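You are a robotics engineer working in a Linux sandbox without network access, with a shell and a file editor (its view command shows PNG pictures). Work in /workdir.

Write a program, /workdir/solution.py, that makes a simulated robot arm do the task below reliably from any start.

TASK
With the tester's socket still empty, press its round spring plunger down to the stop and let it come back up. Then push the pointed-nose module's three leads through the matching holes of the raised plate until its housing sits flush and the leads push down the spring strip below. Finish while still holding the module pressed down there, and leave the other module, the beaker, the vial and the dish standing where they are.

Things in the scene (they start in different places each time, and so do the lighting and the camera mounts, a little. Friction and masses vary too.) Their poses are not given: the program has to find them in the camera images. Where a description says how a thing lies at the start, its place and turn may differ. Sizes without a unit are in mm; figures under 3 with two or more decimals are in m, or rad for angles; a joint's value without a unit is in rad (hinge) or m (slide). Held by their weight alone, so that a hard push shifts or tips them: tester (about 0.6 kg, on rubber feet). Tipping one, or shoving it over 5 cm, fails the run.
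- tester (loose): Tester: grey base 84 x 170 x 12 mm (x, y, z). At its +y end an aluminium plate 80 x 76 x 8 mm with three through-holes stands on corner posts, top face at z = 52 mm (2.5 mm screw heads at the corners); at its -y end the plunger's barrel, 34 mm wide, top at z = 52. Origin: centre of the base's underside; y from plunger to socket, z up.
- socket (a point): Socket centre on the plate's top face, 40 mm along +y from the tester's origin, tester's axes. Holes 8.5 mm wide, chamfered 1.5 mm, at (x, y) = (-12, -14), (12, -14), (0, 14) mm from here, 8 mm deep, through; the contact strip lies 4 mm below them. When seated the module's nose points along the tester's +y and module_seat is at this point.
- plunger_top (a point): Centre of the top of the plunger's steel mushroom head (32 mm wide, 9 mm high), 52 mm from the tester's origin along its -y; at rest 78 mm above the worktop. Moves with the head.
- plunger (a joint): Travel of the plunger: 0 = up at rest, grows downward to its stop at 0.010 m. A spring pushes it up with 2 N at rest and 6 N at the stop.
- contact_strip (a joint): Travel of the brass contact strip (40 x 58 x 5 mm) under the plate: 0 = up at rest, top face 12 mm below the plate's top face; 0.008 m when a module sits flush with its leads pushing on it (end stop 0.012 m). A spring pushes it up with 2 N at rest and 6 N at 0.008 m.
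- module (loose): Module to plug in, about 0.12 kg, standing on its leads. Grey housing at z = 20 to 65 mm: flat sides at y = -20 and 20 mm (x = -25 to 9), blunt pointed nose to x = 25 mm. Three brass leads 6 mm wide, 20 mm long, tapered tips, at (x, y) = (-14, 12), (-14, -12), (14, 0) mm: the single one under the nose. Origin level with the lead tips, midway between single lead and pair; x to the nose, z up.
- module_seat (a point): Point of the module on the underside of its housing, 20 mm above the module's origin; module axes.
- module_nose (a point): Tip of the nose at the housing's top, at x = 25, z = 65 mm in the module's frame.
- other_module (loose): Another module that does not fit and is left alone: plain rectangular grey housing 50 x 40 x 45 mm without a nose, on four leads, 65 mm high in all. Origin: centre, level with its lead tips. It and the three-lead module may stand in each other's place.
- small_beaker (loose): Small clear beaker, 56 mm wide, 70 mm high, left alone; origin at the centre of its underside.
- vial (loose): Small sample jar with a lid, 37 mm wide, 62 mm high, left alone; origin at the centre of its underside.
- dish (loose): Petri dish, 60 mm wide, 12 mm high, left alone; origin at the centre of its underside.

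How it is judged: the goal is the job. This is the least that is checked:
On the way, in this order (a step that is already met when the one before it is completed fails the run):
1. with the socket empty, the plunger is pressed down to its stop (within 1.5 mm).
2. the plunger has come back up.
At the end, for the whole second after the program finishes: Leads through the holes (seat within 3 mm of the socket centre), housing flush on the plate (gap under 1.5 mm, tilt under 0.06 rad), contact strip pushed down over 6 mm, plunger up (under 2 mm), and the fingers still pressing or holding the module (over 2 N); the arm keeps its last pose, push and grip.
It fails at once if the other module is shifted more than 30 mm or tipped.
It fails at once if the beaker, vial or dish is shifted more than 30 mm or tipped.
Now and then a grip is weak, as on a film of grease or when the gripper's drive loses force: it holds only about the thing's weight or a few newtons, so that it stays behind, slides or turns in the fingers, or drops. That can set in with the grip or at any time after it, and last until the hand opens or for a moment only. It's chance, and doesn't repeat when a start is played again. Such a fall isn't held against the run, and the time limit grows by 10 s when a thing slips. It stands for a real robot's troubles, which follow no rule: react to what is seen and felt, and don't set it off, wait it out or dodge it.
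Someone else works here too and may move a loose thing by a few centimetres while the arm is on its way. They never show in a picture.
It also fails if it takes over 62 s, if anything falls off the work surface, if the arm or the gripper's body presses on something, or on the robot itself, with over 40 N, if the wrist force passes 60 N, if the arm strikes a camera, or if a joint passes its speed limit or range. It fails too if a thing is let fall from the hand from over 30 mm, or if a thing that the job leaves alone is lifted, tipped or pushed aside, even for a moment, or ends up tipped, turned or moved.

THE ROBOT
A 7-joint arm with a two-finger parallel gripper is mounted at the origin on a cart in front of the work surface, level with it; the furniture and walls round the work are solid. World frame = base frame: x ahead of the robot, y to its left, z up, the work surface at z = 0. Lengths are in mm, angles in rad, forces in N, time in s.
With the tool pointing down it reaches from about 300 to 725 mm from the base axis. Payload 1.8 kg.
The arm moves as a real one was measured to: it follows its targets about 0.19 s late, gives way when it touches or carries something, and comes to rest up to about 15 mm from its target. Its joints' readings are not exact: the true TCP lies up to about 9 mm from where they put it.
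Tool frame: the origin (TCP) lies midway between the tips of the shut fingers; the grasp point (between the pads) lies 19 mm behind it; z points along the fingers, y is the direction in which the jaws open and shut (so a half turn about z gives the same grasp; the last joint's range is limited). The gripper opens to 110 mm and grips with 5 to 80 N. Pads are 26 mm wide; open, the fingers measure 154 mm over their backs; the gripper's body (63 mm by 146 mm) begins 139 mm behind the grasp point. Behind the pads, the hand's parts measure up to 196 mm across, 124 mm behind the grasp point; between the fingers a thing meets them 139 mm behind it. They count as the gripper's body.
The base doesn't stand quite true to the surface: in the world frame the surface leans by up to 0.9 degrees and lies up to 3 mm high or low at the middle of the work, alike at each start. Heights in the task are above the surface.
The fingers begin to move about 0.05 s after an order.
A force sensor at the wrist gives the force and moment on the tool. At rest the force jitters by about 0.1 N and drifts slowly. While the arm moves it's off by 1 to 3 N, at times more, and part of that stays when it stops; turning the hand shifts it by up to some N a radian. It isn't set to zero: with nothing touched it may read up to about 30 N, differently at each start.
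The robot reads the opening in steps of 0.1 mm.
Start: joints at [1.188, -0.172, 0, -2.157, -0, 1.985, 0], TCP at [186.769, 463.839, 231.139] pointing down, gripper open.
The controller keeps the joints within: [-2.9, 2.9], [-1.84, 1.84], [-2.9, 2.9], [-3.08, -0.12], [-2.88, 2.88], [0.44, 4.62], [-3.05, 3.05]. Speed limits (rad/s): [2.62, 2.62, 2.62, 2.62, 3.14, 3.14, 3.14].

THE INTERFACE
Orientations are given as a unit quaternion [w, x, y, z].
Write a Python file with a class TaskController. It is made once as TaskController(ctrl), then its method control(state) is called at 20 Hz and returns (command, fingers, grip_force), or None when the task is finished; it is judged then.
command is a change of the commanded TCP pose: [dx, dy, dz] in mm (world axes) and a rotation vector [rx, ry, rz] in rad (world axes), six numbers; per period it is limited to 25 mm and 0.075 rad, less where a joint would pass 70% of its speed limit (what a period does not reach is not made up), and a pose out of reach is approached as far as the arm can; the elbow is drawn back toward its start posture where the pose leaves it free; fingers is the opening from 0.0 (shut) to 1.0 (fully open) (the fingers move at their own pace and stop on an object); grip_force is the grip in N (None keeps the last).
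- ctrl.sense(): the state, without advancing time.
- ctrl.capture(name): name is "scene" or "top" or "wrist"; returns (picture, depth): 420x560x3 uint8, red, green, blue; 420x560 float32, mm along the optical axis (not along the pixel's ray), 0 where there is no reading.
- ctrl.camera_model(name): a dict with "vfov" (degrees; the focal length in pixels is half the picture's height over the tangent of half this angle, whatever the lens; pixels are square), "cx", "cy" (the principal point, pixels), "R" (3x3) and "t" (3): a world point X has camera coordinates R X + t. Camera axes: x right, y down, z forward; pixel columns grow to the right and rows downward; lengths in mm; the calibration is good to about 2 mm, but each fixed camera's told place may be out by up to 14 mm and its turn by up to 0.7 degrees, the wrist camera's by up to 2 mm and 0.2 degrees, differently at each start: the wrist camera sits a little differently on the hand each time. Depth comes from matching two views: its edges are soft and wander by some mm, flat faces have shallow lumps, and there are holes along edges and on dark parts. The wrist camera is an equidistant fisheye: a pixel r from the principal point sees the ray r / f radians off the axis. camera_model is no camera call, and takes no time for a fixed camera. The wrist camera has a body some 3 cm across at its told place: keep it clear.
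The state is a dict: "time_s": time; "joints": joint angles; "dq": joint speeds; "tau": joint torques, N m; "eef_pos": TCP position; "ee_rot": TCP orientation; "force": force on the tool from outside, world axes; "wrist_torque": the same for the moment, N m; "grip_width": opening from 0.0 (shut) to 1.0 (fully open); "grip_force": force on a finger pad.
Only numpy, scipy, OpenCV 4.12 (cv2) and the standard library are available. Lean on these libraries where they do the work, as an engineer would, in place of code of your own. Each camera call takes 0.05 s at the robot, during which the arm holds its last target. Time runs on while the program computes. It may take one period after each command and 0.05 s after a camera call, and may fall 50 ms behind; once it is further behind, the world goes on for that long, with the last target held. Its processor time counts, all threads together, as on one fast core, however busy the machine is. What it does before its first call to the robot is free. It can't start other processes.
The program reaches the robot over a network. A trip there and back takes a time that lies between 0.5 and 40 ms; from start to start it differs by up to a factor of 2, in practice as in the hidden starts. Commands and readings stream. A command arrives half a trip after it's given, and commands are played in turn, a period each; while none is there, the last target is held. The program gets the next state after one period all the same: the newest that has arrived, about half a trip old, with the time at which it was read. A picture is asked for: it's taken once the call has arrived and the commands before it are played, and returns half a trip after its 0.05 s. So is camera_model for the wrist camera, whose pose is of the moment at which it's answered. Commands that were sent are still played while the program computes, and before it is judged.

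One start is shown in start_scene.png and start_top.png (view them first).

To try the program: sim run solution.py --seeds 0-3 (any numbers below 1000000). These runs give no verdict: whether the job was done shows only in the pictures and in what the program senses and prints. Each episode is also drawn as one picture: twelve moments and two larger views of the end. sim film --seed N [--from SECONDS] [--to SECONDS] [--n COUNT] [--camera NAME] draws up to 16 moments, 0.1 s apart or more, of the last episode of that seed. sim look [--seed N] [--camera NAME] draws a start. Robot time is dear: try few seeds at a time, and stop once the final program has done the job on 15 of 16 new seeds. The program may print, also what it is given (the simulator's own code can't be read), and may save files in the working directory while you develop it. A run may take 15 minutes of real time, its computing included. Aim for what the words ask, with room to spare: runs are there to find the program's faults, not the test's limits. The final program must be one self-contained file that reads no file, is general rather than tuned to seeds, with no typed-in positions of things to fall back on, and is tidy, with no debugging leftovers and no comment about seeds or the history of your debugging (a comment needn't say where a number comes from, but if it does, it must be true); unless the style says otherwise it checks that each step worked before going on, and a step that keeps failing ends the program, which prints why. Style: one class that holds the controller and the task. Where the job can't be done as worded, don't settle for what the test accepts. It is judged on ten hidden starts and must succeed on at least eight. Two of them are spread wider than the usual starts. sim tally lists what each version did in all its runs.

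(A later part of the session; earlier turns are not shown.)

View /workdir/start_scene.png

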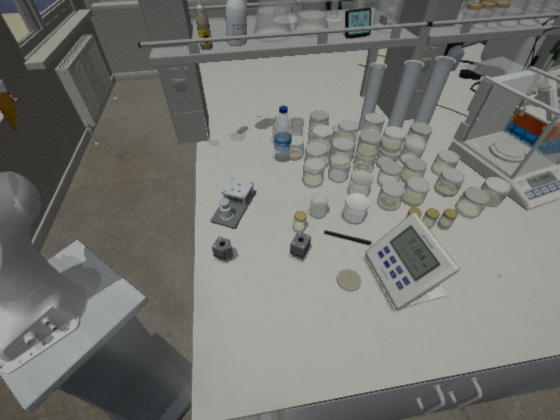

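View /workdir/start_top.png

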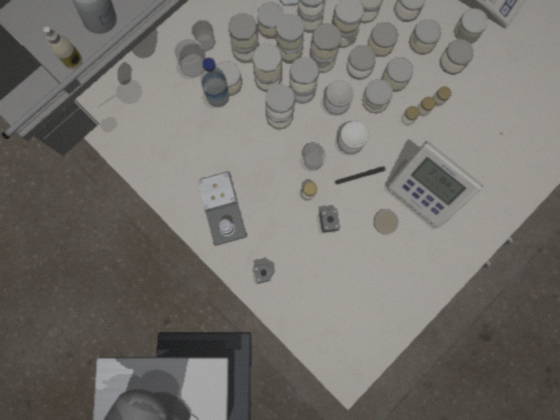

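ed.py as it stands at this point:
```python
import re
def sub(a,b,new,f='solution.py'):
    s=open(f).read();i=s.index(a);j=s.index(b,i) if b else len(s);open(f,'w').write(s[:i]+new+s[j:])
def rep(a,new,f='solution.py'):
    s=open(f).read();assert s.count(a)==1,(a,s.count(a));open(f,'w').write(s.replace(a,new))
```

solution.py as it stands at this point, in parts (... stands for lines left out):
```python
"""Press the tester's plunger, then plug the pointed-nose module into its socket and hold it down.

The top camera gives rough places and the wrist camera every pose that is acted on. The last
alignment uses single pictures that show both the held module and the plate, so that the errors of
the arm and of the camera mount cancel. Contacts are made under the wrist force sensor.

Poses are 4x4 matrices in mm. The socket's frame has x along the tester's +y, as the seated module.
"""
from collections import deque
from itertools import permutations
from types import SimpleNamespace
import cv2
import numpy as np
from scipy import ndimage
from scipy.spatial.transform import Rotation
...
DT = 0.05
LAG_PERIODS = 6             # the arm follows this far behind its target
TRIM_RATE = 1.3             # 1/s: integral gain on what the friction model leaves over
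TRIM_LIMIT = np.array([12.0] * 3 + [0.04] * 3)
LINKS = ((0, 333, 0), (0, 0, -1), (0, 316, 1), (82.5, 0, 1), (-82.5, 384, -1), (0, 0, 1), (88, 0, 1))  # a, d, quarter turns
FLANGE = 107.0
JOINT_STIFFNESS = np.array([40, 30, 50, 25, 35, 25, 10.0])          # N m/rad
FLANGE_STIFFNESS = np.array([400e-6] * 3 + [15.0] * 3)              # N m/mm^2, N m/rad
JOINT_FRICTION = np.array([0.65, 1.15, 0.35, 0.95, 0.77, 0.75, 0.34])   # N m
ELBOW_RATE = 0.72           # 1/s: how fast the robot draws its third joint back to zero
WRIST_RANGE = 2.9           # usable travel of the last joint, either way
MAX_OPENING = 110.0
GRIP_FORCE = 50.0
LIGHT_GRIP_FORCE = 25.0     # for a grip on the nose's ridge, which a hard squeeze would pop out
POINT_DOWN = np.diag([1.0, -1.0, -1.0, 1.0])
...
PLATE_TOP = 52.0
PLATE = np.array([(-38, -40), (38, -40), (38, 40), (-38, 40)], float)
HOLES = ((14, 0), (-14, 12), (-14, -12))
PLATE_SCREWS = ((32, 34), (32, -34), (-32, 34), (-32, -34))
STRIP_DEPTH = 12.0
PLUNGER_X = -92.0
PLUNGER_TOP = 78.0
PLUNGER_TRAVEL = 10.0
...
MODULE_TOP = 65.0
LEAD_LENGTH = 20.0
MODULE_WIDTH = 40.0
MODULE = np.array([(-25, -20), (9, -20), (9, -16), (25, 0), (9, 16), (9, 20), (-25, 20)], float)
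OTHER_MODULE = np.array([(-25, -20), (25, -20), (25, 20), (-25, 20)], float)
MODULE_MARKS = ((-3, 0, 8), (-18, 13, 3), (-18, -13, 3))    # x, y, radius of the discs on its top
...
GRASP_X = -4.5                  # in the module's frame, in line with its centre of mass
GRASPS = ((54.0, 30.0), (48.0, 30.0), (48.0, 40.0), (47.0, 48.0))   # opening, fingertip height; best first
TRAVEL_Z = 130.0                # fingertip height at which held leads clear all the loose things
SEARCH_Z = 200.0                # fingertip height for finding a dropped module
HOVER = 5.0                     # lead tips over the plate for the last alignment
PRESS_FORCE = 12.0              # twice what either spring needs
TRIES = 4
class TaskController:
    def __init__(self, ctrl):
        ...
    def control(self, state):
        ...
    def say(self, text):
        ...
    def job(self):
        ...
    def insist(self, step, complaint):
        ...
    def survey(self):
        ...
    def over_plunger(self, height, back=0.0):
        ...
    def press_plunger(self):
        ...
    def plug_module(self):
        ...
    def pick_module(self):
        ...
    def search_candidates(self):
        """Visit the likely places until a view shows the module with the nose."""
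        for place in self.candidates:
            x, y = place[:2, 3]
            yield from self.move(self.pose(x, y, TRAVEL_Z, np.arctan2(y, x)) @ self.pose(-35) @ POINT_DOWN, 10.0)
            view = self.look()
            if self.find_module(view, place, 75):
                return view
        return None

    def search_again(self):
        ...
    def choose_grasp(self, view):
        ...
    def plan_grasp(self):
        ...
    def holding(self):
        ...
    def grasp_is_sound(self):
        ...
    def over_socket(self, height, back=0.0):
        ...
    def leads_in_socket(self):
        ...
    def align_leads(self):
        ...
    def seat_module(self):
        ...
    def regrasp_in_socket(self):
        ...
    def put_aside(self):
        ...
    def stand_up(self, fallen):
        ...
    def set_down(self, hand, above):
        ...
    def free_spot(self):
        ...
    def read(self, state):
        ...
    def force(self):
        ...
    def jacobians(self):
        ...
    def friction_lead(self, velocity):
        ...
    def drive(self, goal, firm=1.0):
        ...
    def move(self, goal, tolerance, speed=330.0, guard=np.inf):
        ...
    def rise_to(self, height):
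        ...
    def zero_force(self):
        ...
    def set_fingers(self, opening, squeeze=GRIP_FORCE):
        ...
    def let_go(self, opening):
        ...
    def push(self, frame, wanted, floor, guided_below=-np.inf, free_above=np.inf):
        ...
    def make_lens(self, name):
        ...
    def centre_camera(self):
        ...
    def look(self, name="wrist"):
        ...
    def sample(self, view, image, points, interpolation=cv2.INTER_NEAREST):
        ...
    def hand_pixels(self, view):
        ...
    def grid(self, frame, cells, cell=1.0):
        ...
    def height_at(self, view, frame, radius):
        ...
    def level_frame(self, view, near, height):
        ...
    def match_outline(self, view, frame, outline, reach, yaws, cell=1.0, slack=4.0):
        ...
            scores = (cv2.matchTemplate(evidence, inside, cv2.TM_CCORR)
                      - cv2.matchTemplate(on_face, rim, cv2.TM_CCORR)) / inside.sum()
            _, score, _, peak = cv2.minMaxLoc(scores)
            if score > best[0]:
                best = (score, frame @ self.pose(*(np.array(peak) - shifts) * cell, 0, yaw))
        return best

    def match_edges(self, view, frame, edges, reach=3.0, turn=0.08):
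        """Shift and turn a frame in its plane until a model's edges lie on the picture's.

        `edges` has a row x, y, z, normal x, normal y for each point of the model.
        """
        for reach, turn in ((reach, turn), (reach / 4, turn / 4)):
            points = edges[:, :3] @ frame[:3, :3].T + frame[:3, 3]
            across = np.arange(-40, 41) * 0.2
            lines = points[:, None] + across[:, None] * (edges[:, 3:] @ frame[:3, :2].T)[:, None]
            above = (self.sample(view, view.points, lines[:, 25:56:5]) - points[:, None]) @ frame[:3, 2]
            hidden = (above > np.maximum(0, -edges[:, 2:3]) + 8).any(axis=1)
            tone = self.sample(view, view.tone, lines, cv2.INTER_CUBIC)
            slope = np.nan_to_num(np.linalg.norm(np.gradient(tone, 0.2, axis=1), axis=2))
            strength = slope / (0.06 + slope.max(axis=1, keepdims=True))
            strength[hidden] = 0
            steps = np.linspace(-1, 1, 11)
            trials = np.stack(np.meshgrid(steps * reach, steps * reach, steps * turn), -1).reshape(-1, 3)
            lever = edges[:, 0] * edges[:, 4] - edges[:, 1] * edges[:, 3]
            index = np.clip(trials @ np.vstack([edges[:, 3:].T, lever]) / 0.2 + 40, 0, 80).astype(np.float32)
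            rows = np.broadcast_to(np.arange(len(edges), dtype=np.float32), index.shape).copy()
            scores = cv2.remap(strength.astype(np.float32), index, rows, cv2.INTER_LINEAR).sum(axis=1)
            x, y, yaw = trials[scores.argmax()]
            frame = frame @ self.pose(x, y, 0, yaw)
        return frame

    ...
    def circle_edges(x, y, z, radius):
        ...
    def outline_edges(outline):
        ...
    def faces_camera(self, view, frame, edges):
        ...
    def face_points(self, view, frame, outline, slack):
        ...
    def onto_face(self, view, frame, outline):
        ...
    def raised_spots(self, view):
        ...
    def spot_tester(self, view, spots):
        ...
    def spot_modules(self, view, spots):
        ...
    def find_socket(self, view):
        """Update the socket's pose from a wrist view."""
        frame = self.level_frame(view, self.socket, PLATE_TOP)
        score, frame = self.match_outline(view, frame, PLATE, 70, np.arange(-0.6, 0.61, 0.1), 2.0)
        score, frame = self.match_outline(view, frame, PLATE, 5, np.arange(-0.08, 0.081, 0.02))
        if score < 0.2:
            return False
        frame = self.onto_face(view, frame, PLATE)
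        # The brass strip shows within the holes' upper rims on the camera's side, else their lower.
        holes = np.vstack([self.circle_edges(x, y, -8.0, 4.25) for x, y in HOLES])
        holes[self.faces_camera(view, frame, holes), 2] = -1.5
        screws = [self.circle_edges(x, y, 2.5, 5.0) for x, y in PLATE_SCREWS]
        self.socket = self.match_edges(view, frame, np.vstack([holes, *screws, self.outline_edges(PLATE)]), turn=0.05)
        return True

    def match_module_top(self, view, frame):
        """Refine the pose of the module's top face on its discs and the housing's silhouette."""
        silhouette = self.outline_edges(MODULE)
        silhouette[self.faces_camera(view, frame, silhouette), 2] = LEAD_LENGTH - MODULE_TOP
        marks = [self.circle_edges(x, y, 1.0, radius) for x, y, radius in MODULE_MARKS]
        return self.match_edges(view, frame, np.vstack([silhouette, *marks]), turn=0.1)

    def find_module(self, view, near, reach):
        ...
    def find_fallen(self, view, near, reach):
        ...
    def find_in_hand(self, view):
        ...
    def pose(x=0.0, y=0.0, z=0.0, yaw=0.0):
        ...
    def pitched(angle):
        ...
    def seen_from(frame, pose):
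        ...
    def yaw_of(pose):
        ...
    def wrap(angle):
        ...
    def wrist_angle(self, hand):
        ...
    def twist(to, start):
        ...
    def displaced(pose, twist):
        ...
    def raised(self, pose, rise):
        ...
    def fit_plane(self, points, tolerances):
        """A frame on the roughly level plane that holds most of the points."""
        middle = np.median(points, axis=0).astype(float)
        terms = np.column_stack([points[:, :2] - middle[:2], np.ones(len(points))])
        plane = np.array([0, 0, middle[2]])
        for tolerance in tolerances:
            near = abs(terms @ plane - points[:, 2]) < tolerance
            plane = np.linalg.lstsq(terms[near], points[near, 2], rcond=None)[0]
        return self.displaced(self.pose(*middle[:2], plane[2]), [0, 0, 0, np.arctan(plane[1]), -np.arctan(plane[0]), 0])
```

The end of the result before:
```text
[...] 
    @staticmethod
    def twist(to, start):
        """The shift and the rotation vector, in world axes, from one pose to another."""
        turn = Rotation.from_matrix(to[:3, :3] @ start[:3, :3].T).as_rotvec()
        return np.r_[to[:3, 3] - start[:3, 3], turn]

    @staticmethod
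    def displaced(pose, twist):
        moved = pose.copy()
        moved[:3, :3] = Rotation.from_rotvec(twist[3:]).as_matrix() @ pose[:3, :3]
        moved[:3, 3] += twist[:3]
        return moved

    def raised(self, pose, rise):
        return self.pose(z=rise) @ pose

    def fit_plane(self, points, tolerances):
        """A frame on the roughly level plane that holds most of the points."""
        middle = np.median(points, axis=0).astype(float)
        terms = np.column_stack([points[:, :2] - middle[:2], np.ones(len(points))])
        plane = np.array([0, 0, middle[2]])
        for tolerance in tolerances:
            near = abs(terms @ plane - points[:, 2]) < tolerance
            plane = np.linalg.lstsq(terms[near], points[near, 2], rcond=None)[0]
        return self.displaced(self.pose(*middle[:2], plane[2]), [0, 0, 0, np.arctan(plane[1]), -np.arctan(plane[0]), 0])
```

```bash
cd /workdir; cat > e9.py <<'E'
from ed import *
rep("        if score < 0.2:","        if score < 0.15:")
rep("        score, frame = self.match_outline(view, frame, PLATE, 70","        _, frame = self.match_outline(view, frame, PLATE, 70")
rep('''            yield from self.move(self.pose(x, y, TRAVEL_Z, np.arctan2(y, x)) @ self.pose(-35) @ POINT_DOWN, 10.0)
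''','''            over = self.pose(x, y, TRAVEL_Z + 25, np.arctan2(y, x))
            yield from self.move(over @ self.pose(-50) @ POINT_DOWN, 10.0)
''')
rep("self.find_module(view, place, 75)","self.find_module(view, place, 90)")
sub("LINKS = ","FLANGE = ",'''LINKS = ((0, 333, 0), (0, 0, -1), (0, 316, 1), (82.5, 0, 1),       # Denavit-Hartenberg a, d and
         (-82.5, 384, -1), (0, 0, 1), (88, 0, 1))                  # alpha in quarter turns
''')
rep('''        self.socket = self.match_edges(view, frame, np.vstack([holes, *screws, self.outline_edges(PLATE)]), turn=0.05)
''','''        edges = np.vstack([holes, *screws, self.outline_edges(PLATE)])
        self.socket = self.match_edges(view, frame, edges, 3.0, 0.05)
''')
rep("np.vstack([silhouette, *marks]), turn=0.1)","np.vstack([silhouette, *marks]), 3.0, 0.1)")
rep("edges, reach=3.0, turn=0.08)","edges, reach, turn)")
rep("        for reach, turn in ((reach, turn), (reach / 4, turn / 4)):","        for scale in (1.0, 0.25):")
rep("steps = np.linspace(-1, 1, 11)","steps = np.linspace(-scale, scale, 11)")
rep('''        return self.displaced(self.pose(*middle[:2], plane[2]), [0, 0, 0, np.arctan(plane[1]), -np.arctan(plane[0]), 0])''','''        slope_x, slope_y = np.arctan(plane[:2])
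        return self.displaced(self.pose(*middle[:2], plane[2]), [0, 0, 0, slope_y, -slope_x, 0])''')
rep("The top camera gives rough places and the wrist camera every pose that is acted on. The last","The top camera gives rough places and the wrist camera the poses to press and grasp at. The last")
E
python3 e9.py; sed -n 292,530p solution.py; sim run solution.py --seeds 100-107 | grep -v "printed\|drawn"
```

```text
            if aligned or (height < -4 and miss < 4):
                return None
            if height < HOVER / 2 and miss > 4:
                yield from self.move(self.raised(self.goal, 2 * HOVER - height), None)
            yield from self.move(self.over_socket(HOVER), 0.8, speed=120)
        return "the leads do not come to rest over the holes"

    def seat_module(self):
        yield from self.zero_force()
        for _ in range(TRIES):
            level = np.linalg.inv(self.in_hand)[2, 3]   # of the fingertips as the leads reach the plate
            yield from self.push(self.socket, PRESS_FORCE, floor=max(level - LEAD_LENGTH - 5, 3),
                                 guided_below=level - 2, free_above=level - 6)
            view = self.look()
            if not (self.holding() and self.find_in_hand(view) and self.find_socket(view)):
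                self.module = self.socket
                yield from self.let_go(GRASPS[0][0])
                yield from self.rise_to(TRAVEL_Z + PLATE_TOP)
                return "the module is lost from the fingers at the plate"
            seat = self.leads_in_socket() @ self.pose(z=LEAD_LENGTH)
            gap, tilt = seat[2, 3], np.hypot(*seat[:2, 2])
            self.say(f"gap {gap:.1f} mm, {np.hypot(*seat[:2, 3]):.1f} mm off centre, tilt {tilt:.3f} rad, "
                     f"push {self.force[2]:.1f} N, grip {self.state['grip_force']:.0f} N")
            if gap > LEAD_LENGTH - 6:
                return "the leads did not enter the holes"
            if gap < 0.9 and tilt < 0.04 and self.force[2] > 0.7 * PRESS_FORCE and self.grasp_is_sound():
                return None
            yield from self.regrasp_in_socket()
        return "the module does not go down flush"

    def regrasp_in_socket(self):
        """Take a fresh grip while the holes keep the module upright on the strip."""
        self.say("taking a fresh grip")
        opening, self.grasp_z = GRASPS[0]
        self.in_hand = np.linalg.inv(self.pose(GRASP_X, 0, self.grasp_z) @ POINT_DOWN)
        yield from self.let_go(opening)
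        yield from self.move(self.over_socket(-STRIP_DEPTH), 2.0, speed=70)
        yield from self.zero_force()
        yield from self.set_fingers(0.0)

    # ------------------------------------------------------------------ after a slip

    def put_aside(self):
        """Set the module down on free worktop, to be picked up afresh."""
        spot = self.free_spot()
        hand = spot @ self.pose(GRASP_X, 0, self.grasp_z) @ POINT_DOWN
        yield from self.rise_to(TRAVEL_Z)
        if (yield from self.move(self.raised(hand, TRAVEL_Z - self.grasp_z), 8.0)):
            yield from self.set_down(hand, 35)
        self.module = self.tcp @ self.in_hand
        yield from self.let_go(GRASPS[0][0] + 20)
        yield from self.rise_to(TRAVEL_Z)

    def stand_up(self, fallen):
        """Carry a lying module to free worktop, grip it aslant and turn it onto its leads."""
        self.say("the module has fallen over: standing it up")
        opening = fallen.width + 15
        flip = self.pose(yaw=np.pi * (abs(self.wrist_angle(fallen.pose)) > np.pi / 2))
        grasp = fallen.pose @ self.pose(z=max(fallen.height - 38, 3)) @ flip @ POINT_DOWN
        slanted_hand = self.pose(-8, 0, 12) @ self.pitched(np.pi / 4) @ flip @ POINT_DOWN
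        # The hand leans across the arm's plane, where the wrist has room both ways.
        across = -np.pi / 2 * np.sign(self.wrist_angle(fallen.pose @ flip))
        lying = self.free_spot() @ self.pose(yaw=across) @ flip
        middle = (MODULE_TOP + LEAD_LENGTH) / 2
        turned = self.pose(z=middle) @ self.pitched(-np.pi / 2) @ self.pose(z=-MODULE_WIDTH / 2) @ slanted_hand
        self.module, self.opening = fallen.pose, opening

        yield from self.move(self.raised(grasp, 85), 2.0)
        yield from self.zero_force()
        yield from self.move(grasp, 2.0, speed=80, guard=7.0)
        upright_hand = self.seen_from(fallen.pose, self.goal)
        if self.tcp[2, 3] < grasp[2, 3] + 14:
            yield from self.set_fingers(0.0, LIGHT_GRIP_FORCE)
        yield from self.rise_to(TRAVEL_Z - 20)
        if self.holding() and (yield from self.move(self.raised(lying @ upright_hand, TRAVEL_Z - 20), None)):
            yield from self.set_down(lying @ upright_hand, 8)
            yield from self.let_go(opening)
            lying = self.level_frame(self.look(), lying, 0.0)
            yield from self.move(self.raised(lying @ slanted_hand, 12), None)
            yield from self.move(lying @ slanted_hand, 2.0, speed=40)
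            yield from self.set_fingers(0.0, LIGHT_GRIP_FORCE)
            yield from self.rise_to(self.goal[2, 3] + 50)
            if self.holding() and (yield from self.move(self.raised(lying @ turned, 35), None)):
                yield from self.set_down(lying @ turned, 8)
        self.module = self.pose(*self.tcp[:2, 3])
        yield from self.let_go(opening)
        yield from self.move(self.goal @ self.pose(z=-55), None)
        yield from self.move(self.pose(*self.module[:2, 3], TRAVEL_Z, self.yaw_of(self.goal)) @ POINT_DOWN, 8.0)

    def set_down(self, hand, above):
        """Lower what is held until the worktop takes it, which should be at about this hand pose."""
        yield from self.move(self.raised(hand, above), 2.5, speed=150)
        yield from self.zero_force()
        yield from self.push(self.pose(*hand[:3, 3]), 4.0, floor=-7.0)

    def free_spot(self):
        """A frame on clear worktop in easy reach, its x pointing away from the robot."""
        view, cell = self.overview, 5.0
        places = self.grid(view.worktop, 120, cell)
        heights = cv2.medianBlur(np.nan_to_num(self.sample(view, view.height, places), nan=99), 3)
        room = ndimage.distance_transform_edt(abs(heights) < 8) * cell
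        reach = np.linalg.norm(places[..., :2], axis=2)
        merit = np.minimum(room, 120) - 0.05 * np.linalg.norm(places - self.tcp[:3, 3], axis=2)
        merit[(reach < 400) | (reach > 560)] = -np.inf
        x, y, _ = places[np.unravel_index(merit.argmax(), merit.shape)]
        return self.level_frame(self.look(), self.pose(x, y, 0, np.arctan2(y, x)), 0.0)

    # ------------------------------------------------------------------ moving and feeling

    def read(self, state):
        self.state = state
        self.tcp = np.eye(4)
        self.tcp[:3, :3] = Rotation.from_quat(state["ee_rot"], scalar_first=True).as_matrix()
        self.tcp[:3, 3] = state["eef_pos"]

    @property
    def force(self):
        return self.state["force"] - self.force_zero

    def jacobians(self):
        """Jacobians of the TCP and of the flange at the present joint angles."""
        link, axes, origins = np.eye(4), [], []
        for (a, d, quarters), angle in zip(LINKS, self.state["joints"]):
            c, s = 1 - abs(quarters), quarters
            link = link @ [[1, 0, 0, a], [0, c, -s, 0], [0, s, c, 0], [0, 0, 0, 1]] @ self.pose(z=d, yaw=angle)
            axes.append(link[:3, 2])
            origins.append(link[:3, 3])
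        ends = (self.tcp[:3, 3], origins[-1] + FLANGE * axes[-1])
        return [np.hstack([np.cross(axes, end - origins), axes]).T for end in ends]

    def friction_lead(self, velocity):
        """How far the target must lead the TCP for each joint to break free the way it should turn."""
        tcp, flange = self.jacobians()
        inverse = np.linalg.pinv(tcp)
        elbow = -ELBOW_RATE * self.state["joints"][2] * (np.eye(7) - inverse @ tcp)[:, 2]
        torque = JOINT_FRICTION * np.tanh((inverse @ velocity + elbow) / 0.004)
        stiffness = np.diag(JOINT_STIFFNESS) + flange.T * FLANGE_STIFFNESS @ flange
        return tcp @ np.linalg.solve(stiffness, torque)

    def drive(self, goal, firm=1.0):
        """One period toward the goal. Errors are worked off along the axes weighted by `firm`."""
        velocity = self.twist(goal, self.goal) / DT
        self.goal = goal
        self.recent_goals.append(goal)
        error = firm * self.twist(self.recent_goals[0], self.tcp)
        pace = self.twist(goal, self.recent_goals[0]) / (LAG_PERIODS * DT)
        if np.linalg.norm(pace[:3]) < 25 and np.linalg.norm(pace[3:]) < 0.2:
            step = TRIM_RATE * DT * np.clip(error, -0.3 * TRIM_LIMIT, 0.3 * TRIM_LIMIT)
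            self.trim = np.clip(self.trim + step, -TRIM_LIMIT, TRIM_LIMIT)
        self.lead = self.friction_lead(velocity + 5.0 * error) if np.any(firm) else self.lead
        command = self.twist(self.displaced(goal, self.trim + self.lead), self.commanded)
        command /= max(1.0, np.linalg.norm(command[:3]) / 24, np.linalg.norm(command[3:]) / 0.072)
        self.commanded = self.displaced(self.commanded, command)
        yield command

    def move(self, goal, tolerance, speed=330.0, guard=np.inf):
        """Go in a straight line and, given a tolerance, come to rest.

        False if the hand was stopped, by a force over `guard` or by losing what it held.
        """
        start, carrying = self.goal, self.holding()
        shift = goal[:3, 3] - start[:3, 3]
        # The turn about the vertical goes the way round that the last joint allows.
        swing = self.wrap(np.arctan2(goal[1, 3], goal[0, 3]) - np.arctan2(start[1, 3], start[0, 3]))
        turn = swing - self.wrist_angle(goal) + self.wrist_angle(start)
        lean = self.twist(self.displaced(goal, [0, 0, 0, 0, 0, -turn]), start)[3:]
        distance = np.linalg.norm(shift)
        duration = 1.5 * max(distance / speed, abs(turn) / 1.35, np.linalg.norm(lean) / 0.9)
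        periods = int(max(duration, 0.1 + 0.065 * np.sqrt(distance)) / DT)
        track, caught_up = deque(maxlen=4), False
        for k in range(1, periods + 1 + (int(2.0 / DT) if tolerance else 0)):
            progress = min(k / periods, 1)
            share = progress ** 2 * (3 - 2 * progress)
            leaned = self.displaced(start, share * np.r_[shift, lean])
            yield from self.drive(self.displaced(leaned, [0, 0, 0, 0, 0, share * turn]))
            if self.force[2] > guard or (carrying and not self.holding()):
                self.goal = self.tcp
                return False
            track.append(self.tcp[:3, 3])
            if k > periods + LAG_PERIODS - 1 and np.linalg.norm(track[-1] - track[0]) < min(tolerance, 3.0):
                error = self.twist(goal, self.tcp)
                off, askew = np.linalg.norm(error[:3] * [1, 1, 0.5]), np.linalg.norm(error[3:])
                if off < tolerance and askew < 0.02 * max(1, tolerance):
                    break
                if not caught_up and k > periods + 2 * LAG_PERIODS and (off > 15 or askew > 0.06):
                    # The robot has cut commands short at one of its limits.
                    self.commanded, caught_up = self.tcp, True
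        return True

    def rise_to(self, height):
        if self.goal[2, 3] < height:
            yield from self.move(self.raised(self.goal, height - self.goal[2, 3]), None)

    def zero_force(self):
        readings = []
        for _ in range(3):
            yield from self.drive(self.goal)
            readings.append(self.state["force"])
        self.force_zero = np.mean(readings, axis=0)

    def set_fingers(self, opening, squeeze=GRIP_FORCE):
        self.opening, self.squeeze = opening, squeeze
        widths = deque(maxlen=4)
        for k in range(int(1.5 / DT)):
            yield from self.drive(self.goal, firm=0.0)
            widths.append(self.state["grip_width"] * MAX_OPENING)
            if k >= 6 and np.ptp(widths) < 0.3:
                break

    def let_go(self, opening):
        """Stop pushing, then open the fingers."""
        yield from self.move(self.tcp, None)
        for _ in range(LAG_PERIODS):
            yield from self.drive(self.goal)
        yield from self.set_fingers(opening)

    def push(self, frame, wanted, floor, guided_below=-np.inf, free_above=np.inf):
        """Push down the frame's z until the wanted force is held; returns the stroke since first touch.

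        Ends early with the fingertips below `floor`, and on meeting something over `free_above`.
        Once a contact guides the hand, it yields sideways in place of holding its line.
        """
        guided, steady = False, 0
        untouched = height = self.seen_from(frame, self.tcp)[2, 3]
        for _ in range(int(6.0 / DT)):
            height, force = self.seen_from(frame, self.tcp)[2, 3], self.force
            if force[2] < 1.0:
                untouched = height
            guided |= force[2] > 2.5 or height < guided_below
            steady = steady + 1 if force[2] > 0.85 * wanted else 0
            if steady >= wanted / 2 or height < floor or (height > free_above and force[2] > 0.6 * wanted):
                break
            velocity = -frame[:3, 2] * np.clip(48 * (1 - force[2] / wanted), -20, 20)
            if guided:
                velocity[:2] += np.clip(force[:2], -6, 6)
            firm = np.array([not guided, not guided, 0, 1, 1, not guided], float) * (force[2] < 7)
            yield from self.drive(self.displaced(self.goal, np.r_[velocity * DT, 0, 0, 0]), firm)
        return untouched - height

seed 100: ran (24.32 s, 0.68 s of it while the program computed)
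  peaks (forces smoothed over 0.04 s; joint_speed as a share of its limit): {'wrist_N': 12.25, 'joint_speed': 0.22}
      9.7 s  plunger pressed 11.3 mm with 10.8 N, and back up at 78.2 mm
     15.5 s  module picked up
     22.9 s  gap 0.1 mm, 1.5 mm off centre, tilt 0.003 rad, push 12.4 N, grip 50 N
     22.9 s  done: the module is seated and held down
seed 101: ran (30.0 s, 0.73 s of it while the program computed)
  peaks (forces smoothed over 0.04 s; joint_speed as a share of its limit): {'wrist_N': 12.78, 'joint_speed': 0.43}
      9.1 s  plunger pressed 11.2 mm with 12.2 N, and back up at 78.0 mm
     17.8 s  module picked up
     28.6 s  gap 0.1 mm, 1.5 mm off centre, tilt 0.003 rad, push 11.5 N, grip 50 N
     28.6 s  done: the module is seated and held down
seed 102: ran (28.71 s, 0.54 s of it while the program computed)
  peaks (forces smoothed over 0.04 s; joint_speed as a share of its limit): {'wrist_N': 12.29, 'joint_speed': 0.43}; upsets: ['module was moved 26 mm at 4.4 s']
     10.0 s  plunger pressed 11.5 mm with 11.4 N, and back up at 78.3 mm
     17.4 s  module picked up
     27.3 s  gap 0.1 mm, 1.2 mm off centre, tilt 0.004 rad, push 12.4 N, grip 50 N
     27.3 s  done: the module is seated and held down
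seed 103: ran (25.98 s, 0.67 s of it while the program computed)
  peaks (forces smoothed over 0.04 s; joint_speed as a share of its limit): {'wrist_N': 12.81, 'joint_speed': 0.35}; upsets: ['module was moved 18 mm at 3.4 s']
      9.9 s  plunger pressed 11.8 mm with 12.1 N, and back up at 78.1 mm
     16.3 s  module picked up
     24.6 s  gap 0.1 mm, 1.4 mm off centre, tilt 0.006 rad, push 12.3 N, grip 50 N
     24.6 s  done: the module is seated and held down
seed 104: ran (24.67 s, 0.52 s of it while the program computed)
  peaks (forces smoothed over 0.04 s; joint_speed as a share of its limit): {'wrist_N': 12.47, 'joint_speed': 0.4}
      9.5 s  plunger pressed 11.3 mm with 11.3 N, and back up at 78.2 mm
     15.5 s  module picked up
     23.3 s  gap -0.0 mm, 1.1 mm off centre, tilt 0.006 rad, push 12.2 N, grip 50 N
     23.3 s  done: the module is seated and held down
seed 105: ran (25.63 s, 0.58 s of it while the program computed)
  peaks (forces smoothed over 0.04 s; joint_speed as a share of its limit): {'wrist_N': 13.09, 'joint_speed': 0.41}; upsets: ['module was moved 29 mm at 11.2 s']
     10.3 s  plunger pressed 11.4 mm with 11.2 N, and back up at 78.1 mm
     16.4 s  module picked up
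     24.3 s  gap 0.1 mm, 0.8 mm off centre, tilt 0.004 rad, push 11.3 N, grip 50 N
     24.3 s  done: the module is seated and held down
seed 106: ran (24.44 s, 0.6 s of it while the program computed)
  peaks (forces smoothed over 0.04 s; joint_speed as a share of its limit): {'wrist_N': 12.74, 'joint_speed': 0.4}
      8.8 s  plunger pressed 11.9 mm with 11.9 N, and back up at 78.2 mm
     14.7 s  module picked up
     23.1 s  gap 0.1 mm, 1.3 mm off centre, tilt 0.002 rad, push 11.2 N, grip 50 N
     23.1 s  done: the module is seated and held down
seed 107: ran (24.82 s, 0.72 s of it while the program computed)
  peaks (forces smoothed over 0.04 s; joint_speed as a share of its limit): {'wrist_N': 12.86, 'joint_speed': 0.4}
      9.3 s  plunger pressed 11.4 mm with 11.9 N, and back up at 78.2 mm
     16.0 s  module picked up
     23.4 s  gap 0.2 mm, 1.5 mm off centre, tilt 0.004 rad, push 11.4 N, grip 50 N
     23.4 s  done: the module is seated and held down
8 run
```

```bash
cd /workdir; sim run solution.py --seeds 108-115 | grep -v "printed"; sim tally; python3 - <<'E'
import cv2,glob,numpy as np
fs=[sorted(glob.glob(f'pics/film_*_{s}.png'))[-1] for s in range(100,116)]
ims=[cv2.resize(cv2.imread(f)[675:],None,fx=.42,fy=.42,interpolation=cv2.INTER_AREA) for f in fs]
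cv2.imwrite('d/a.png',np.vstack([np.hstack(ims[i:i+4]) for i in range(0,16,4)]))
E
sim film --seed 115 --from 8 --to 26 --n 4 --camera scene
```

View /workdir/d/a.png

```text
seed 108: ran (25.44 s, 0.63 s of it while the program computed)
  peaks (forces smoothed over 0.04 s; joint_speed as a share of its limit): {'wrist_N': 11.89, 'joint_speed': 0.28}; upsets: ['module was moved 27 mm at 10.5 s']
      9.9 s  plunger pressed 12.2 mm with 11.1 N, and back up at 77.7 mm
     15.9 s  module picked up
     24.1 s  gap -0.1 mm, 1.3 mm off centre, tilt 0.003 rad, push 12.5 N, grip 50 N
     24.1 s  done: the module is seated and held down
seed 109: ran (26.03 s, 0.82 s of it while the program computed)
  peaks (forces smoothed over 0.04 s; joint_speed as a share of its limit): {'wrist_N': 11.86, 'joint_speed': 0.26}
      9.8 s  plunger pressed 11.6 mm with 11.1 N, and back up at 78.1 mm
     16.6 s  module picked up
     24.7 s  gap 0.1 mm, 1.3 mm off centre, tilt 0.003 rad, push 12.2 N, grip 50 N
     24.7 s  done: the module is seated and held down
seed 110: ran (28.55 s, 0.78 s of it while the program computed)
  peaks (forces smoothed over 0.04 s; joint_speed as a share of its limit): {'wrist_N': 12.5, 'joint_speed': 0.57}
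     10.0 s  plunger pressed 11.2 mm with 11.5 N, and back up at 78.6 mm
     18.9 s  module picked up
     27.2 s  gap 0.1 mm, 1.1 mm off centre, tilt 0.005 rad, push 12.2 N, grip 50 N
     27.2 s  done: the module is seated and held down
seed 111: ran (29.46 s, 0.74 s of it while the program computed)
  peaks (forces smoothed over 0.04 s; joint_speed as a share of its limit): {'wrist_N': 13.12, 'joint_speed': 0.48}
      8.9 s  plunger pressed 11.9 mm with 12.8 N, and back up at 78.2 mm
     18.9 s  module picked up
     28.1 s  gap 0.0 mm, 1.6 mm off centre, tilt 0.003 rad, push 12.1 N, grip 50 N
     28.1 s  done: the module is seated and held down
seed 112: ran (30.44 s, 0.62 s of it while the program computed)
  peaks (forces smoothed over 0.04 s; joint_speed as a share of its limit): {'wrist_N': 11.52, 'joint_speed': 0.24}
      8.8 s  plunger pressed 11.5 mm with 10.8 N, and back up at 78.1 mm
     17.3 s  the module did not come up in a sound grip
     22.0 s  module picked up
     29.1 s  gap 0.1 mm, 1.2 mm off centre, tilt 0.005 rad, push 12.1 N, grip 50 N
     29.1 s  done: the module is seated and held down
seed 113: ran (29.41 s, 0.64 s of it while the program computed)
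  peaks (forces smoothed over 0.04 s; joint_speed as a share of its limit): {'wrist_N': 12.31, 'joint_speed': 0.55}
     10.4 s  plunger pressed 11.9 mm with 11.5 N, and back up at 78.6 mm
     19.2 s  module picked up
     28.0 s  gap 0.4 mm, 0.8 mm off centre, tilt 0.004 rad, push 11.8 N, grip 50 N
     28.0 s  done: the module is seated and held down
seed 114: ran (28.11 s, 0.49 s of it while the program computed)
  peaks (forces smoothed over 0.04 s; joint_speed as a share of its limit): {'wrist_N': 13.0, 'joint_speed': 0.44}
     10.1 s  plunger pressed 12.1 mm with 12.1 N, and back up at 78.0 mm
     17.2 s  module picked up
     26.7 s  gap 0.1 mm, 1.4 mm off centre, tilt 0.003 rad, push 12.1 N, grip 50 N
     26.7 s  done: the module is seated and held down
seed 115: ran (27.82 s, 0.54 s of it while the program computed)
  peaks (forces smoothed over 0.04 s; joint_speed as a share of its limit): {'wrist_N': 13.0, 'joint_speed': 0.42}
     10.1 s  plunger pressed 11.8 mm with 11.7 N, and back up at 78.5 mm
     16.9 s  module picked up
     26.4 s  gap 0.2 mm, 1.3 mm off centre, tilt 0.005 rad, push 11.6 N, grip 50 N
     26.4 s  done: the module is seated and held down
seed 108 drawn, picture: /workdir/pics/film_52_108.png
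seed 109 drawn, picture: /workdir/pics/film_52_109.png
seed 110 drawn, picture: /workdir/pics/film_52_110.png
seed 111 drawn, picture: /workdir/pics/film_52_111.png
seed 112 drawn, picture: /workdir/pics/film_52_112.png
seed 113 drawn, picture: /workdir/pics/film_52_113.png
seed 114 drawn, picture: /workdir/pics/film_52_114.png
seed 115 drawn, picture: /workdir/pics/film_52_115.png
8 run
version 1, probe.py: 6 runs, on seeds 0-5; peak wrist force 0 N, highest fall 0 mm, largest shift of a thing to be left alone 0 mm
version 2, probe2.py: 2 runs, on seeds 0,4; peak wrist force 2 N, highest fall 0 mm, largest shift of a thing to be left alone 0 mm
version 3, dev.py: 3 runs, on seeds 0-2; peak wrist force 13 N, highest fall 0 mm, largest shift of a thing to be left alone 0 mm
version 4, dev.py: 14 runs, on seeds 1,3-15; peak wrist force 14 N, highest fall 0 mm, largest shift of a thing to be left alone 0 mm
version 5, drop.py: 2 runs, on seeds 0,5; peak wrist force 13 N, highest fall 75 mm, largest shift of a thing to be left alone 5 mm
version 6, dropA.py: 2 runs, on seeds 5,11; peak wrist force 13 N, highest fall 67 mm, largest shift of a thing to be left alone 0 mm
version 7, dropB.py: 2 runs, on seeds 3-4; peak wrist force 13 N, highest fall 13 mm, largest shift of a thing to be left alone 0 mm
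version 8, dropC.py: 1 runs, on seeds 7; peak wrist force 13 N, highest fall 1 mm, largest shift of a thing to be left alone 0 mm
version 9, dropA.py: 3 runs, on seeds 5,11,14; peak wrist force 13 N, highest fall 79 mm, largest shift of a thing to be left alone 3 mm
version 10, skew.py: 1 runs, on seeds 6; peak wrist force 13 N, highest fall 0 mm, largest shift of a thing to be left alone 0 mm
version 11, solution.py as it stands: 16 runs, on seeds 100-115; peak wrist force 13 N, highest fall 0 mm, largest shift of a thing to be left alone 0 mm
picture: /workdir/pics/part_3_115.png
```

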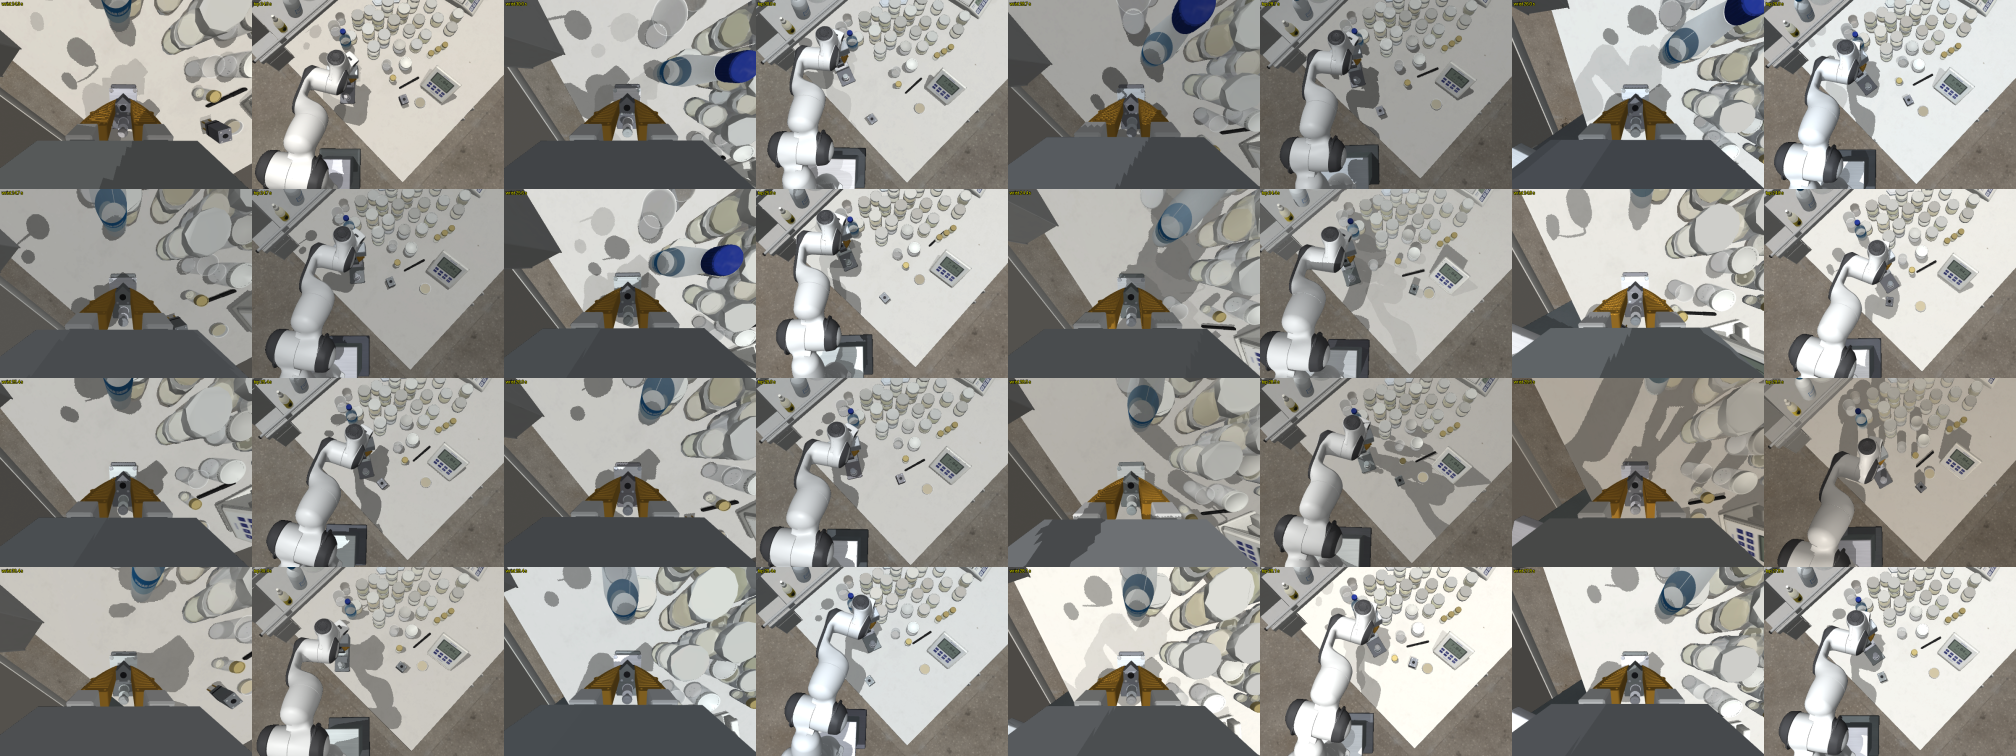

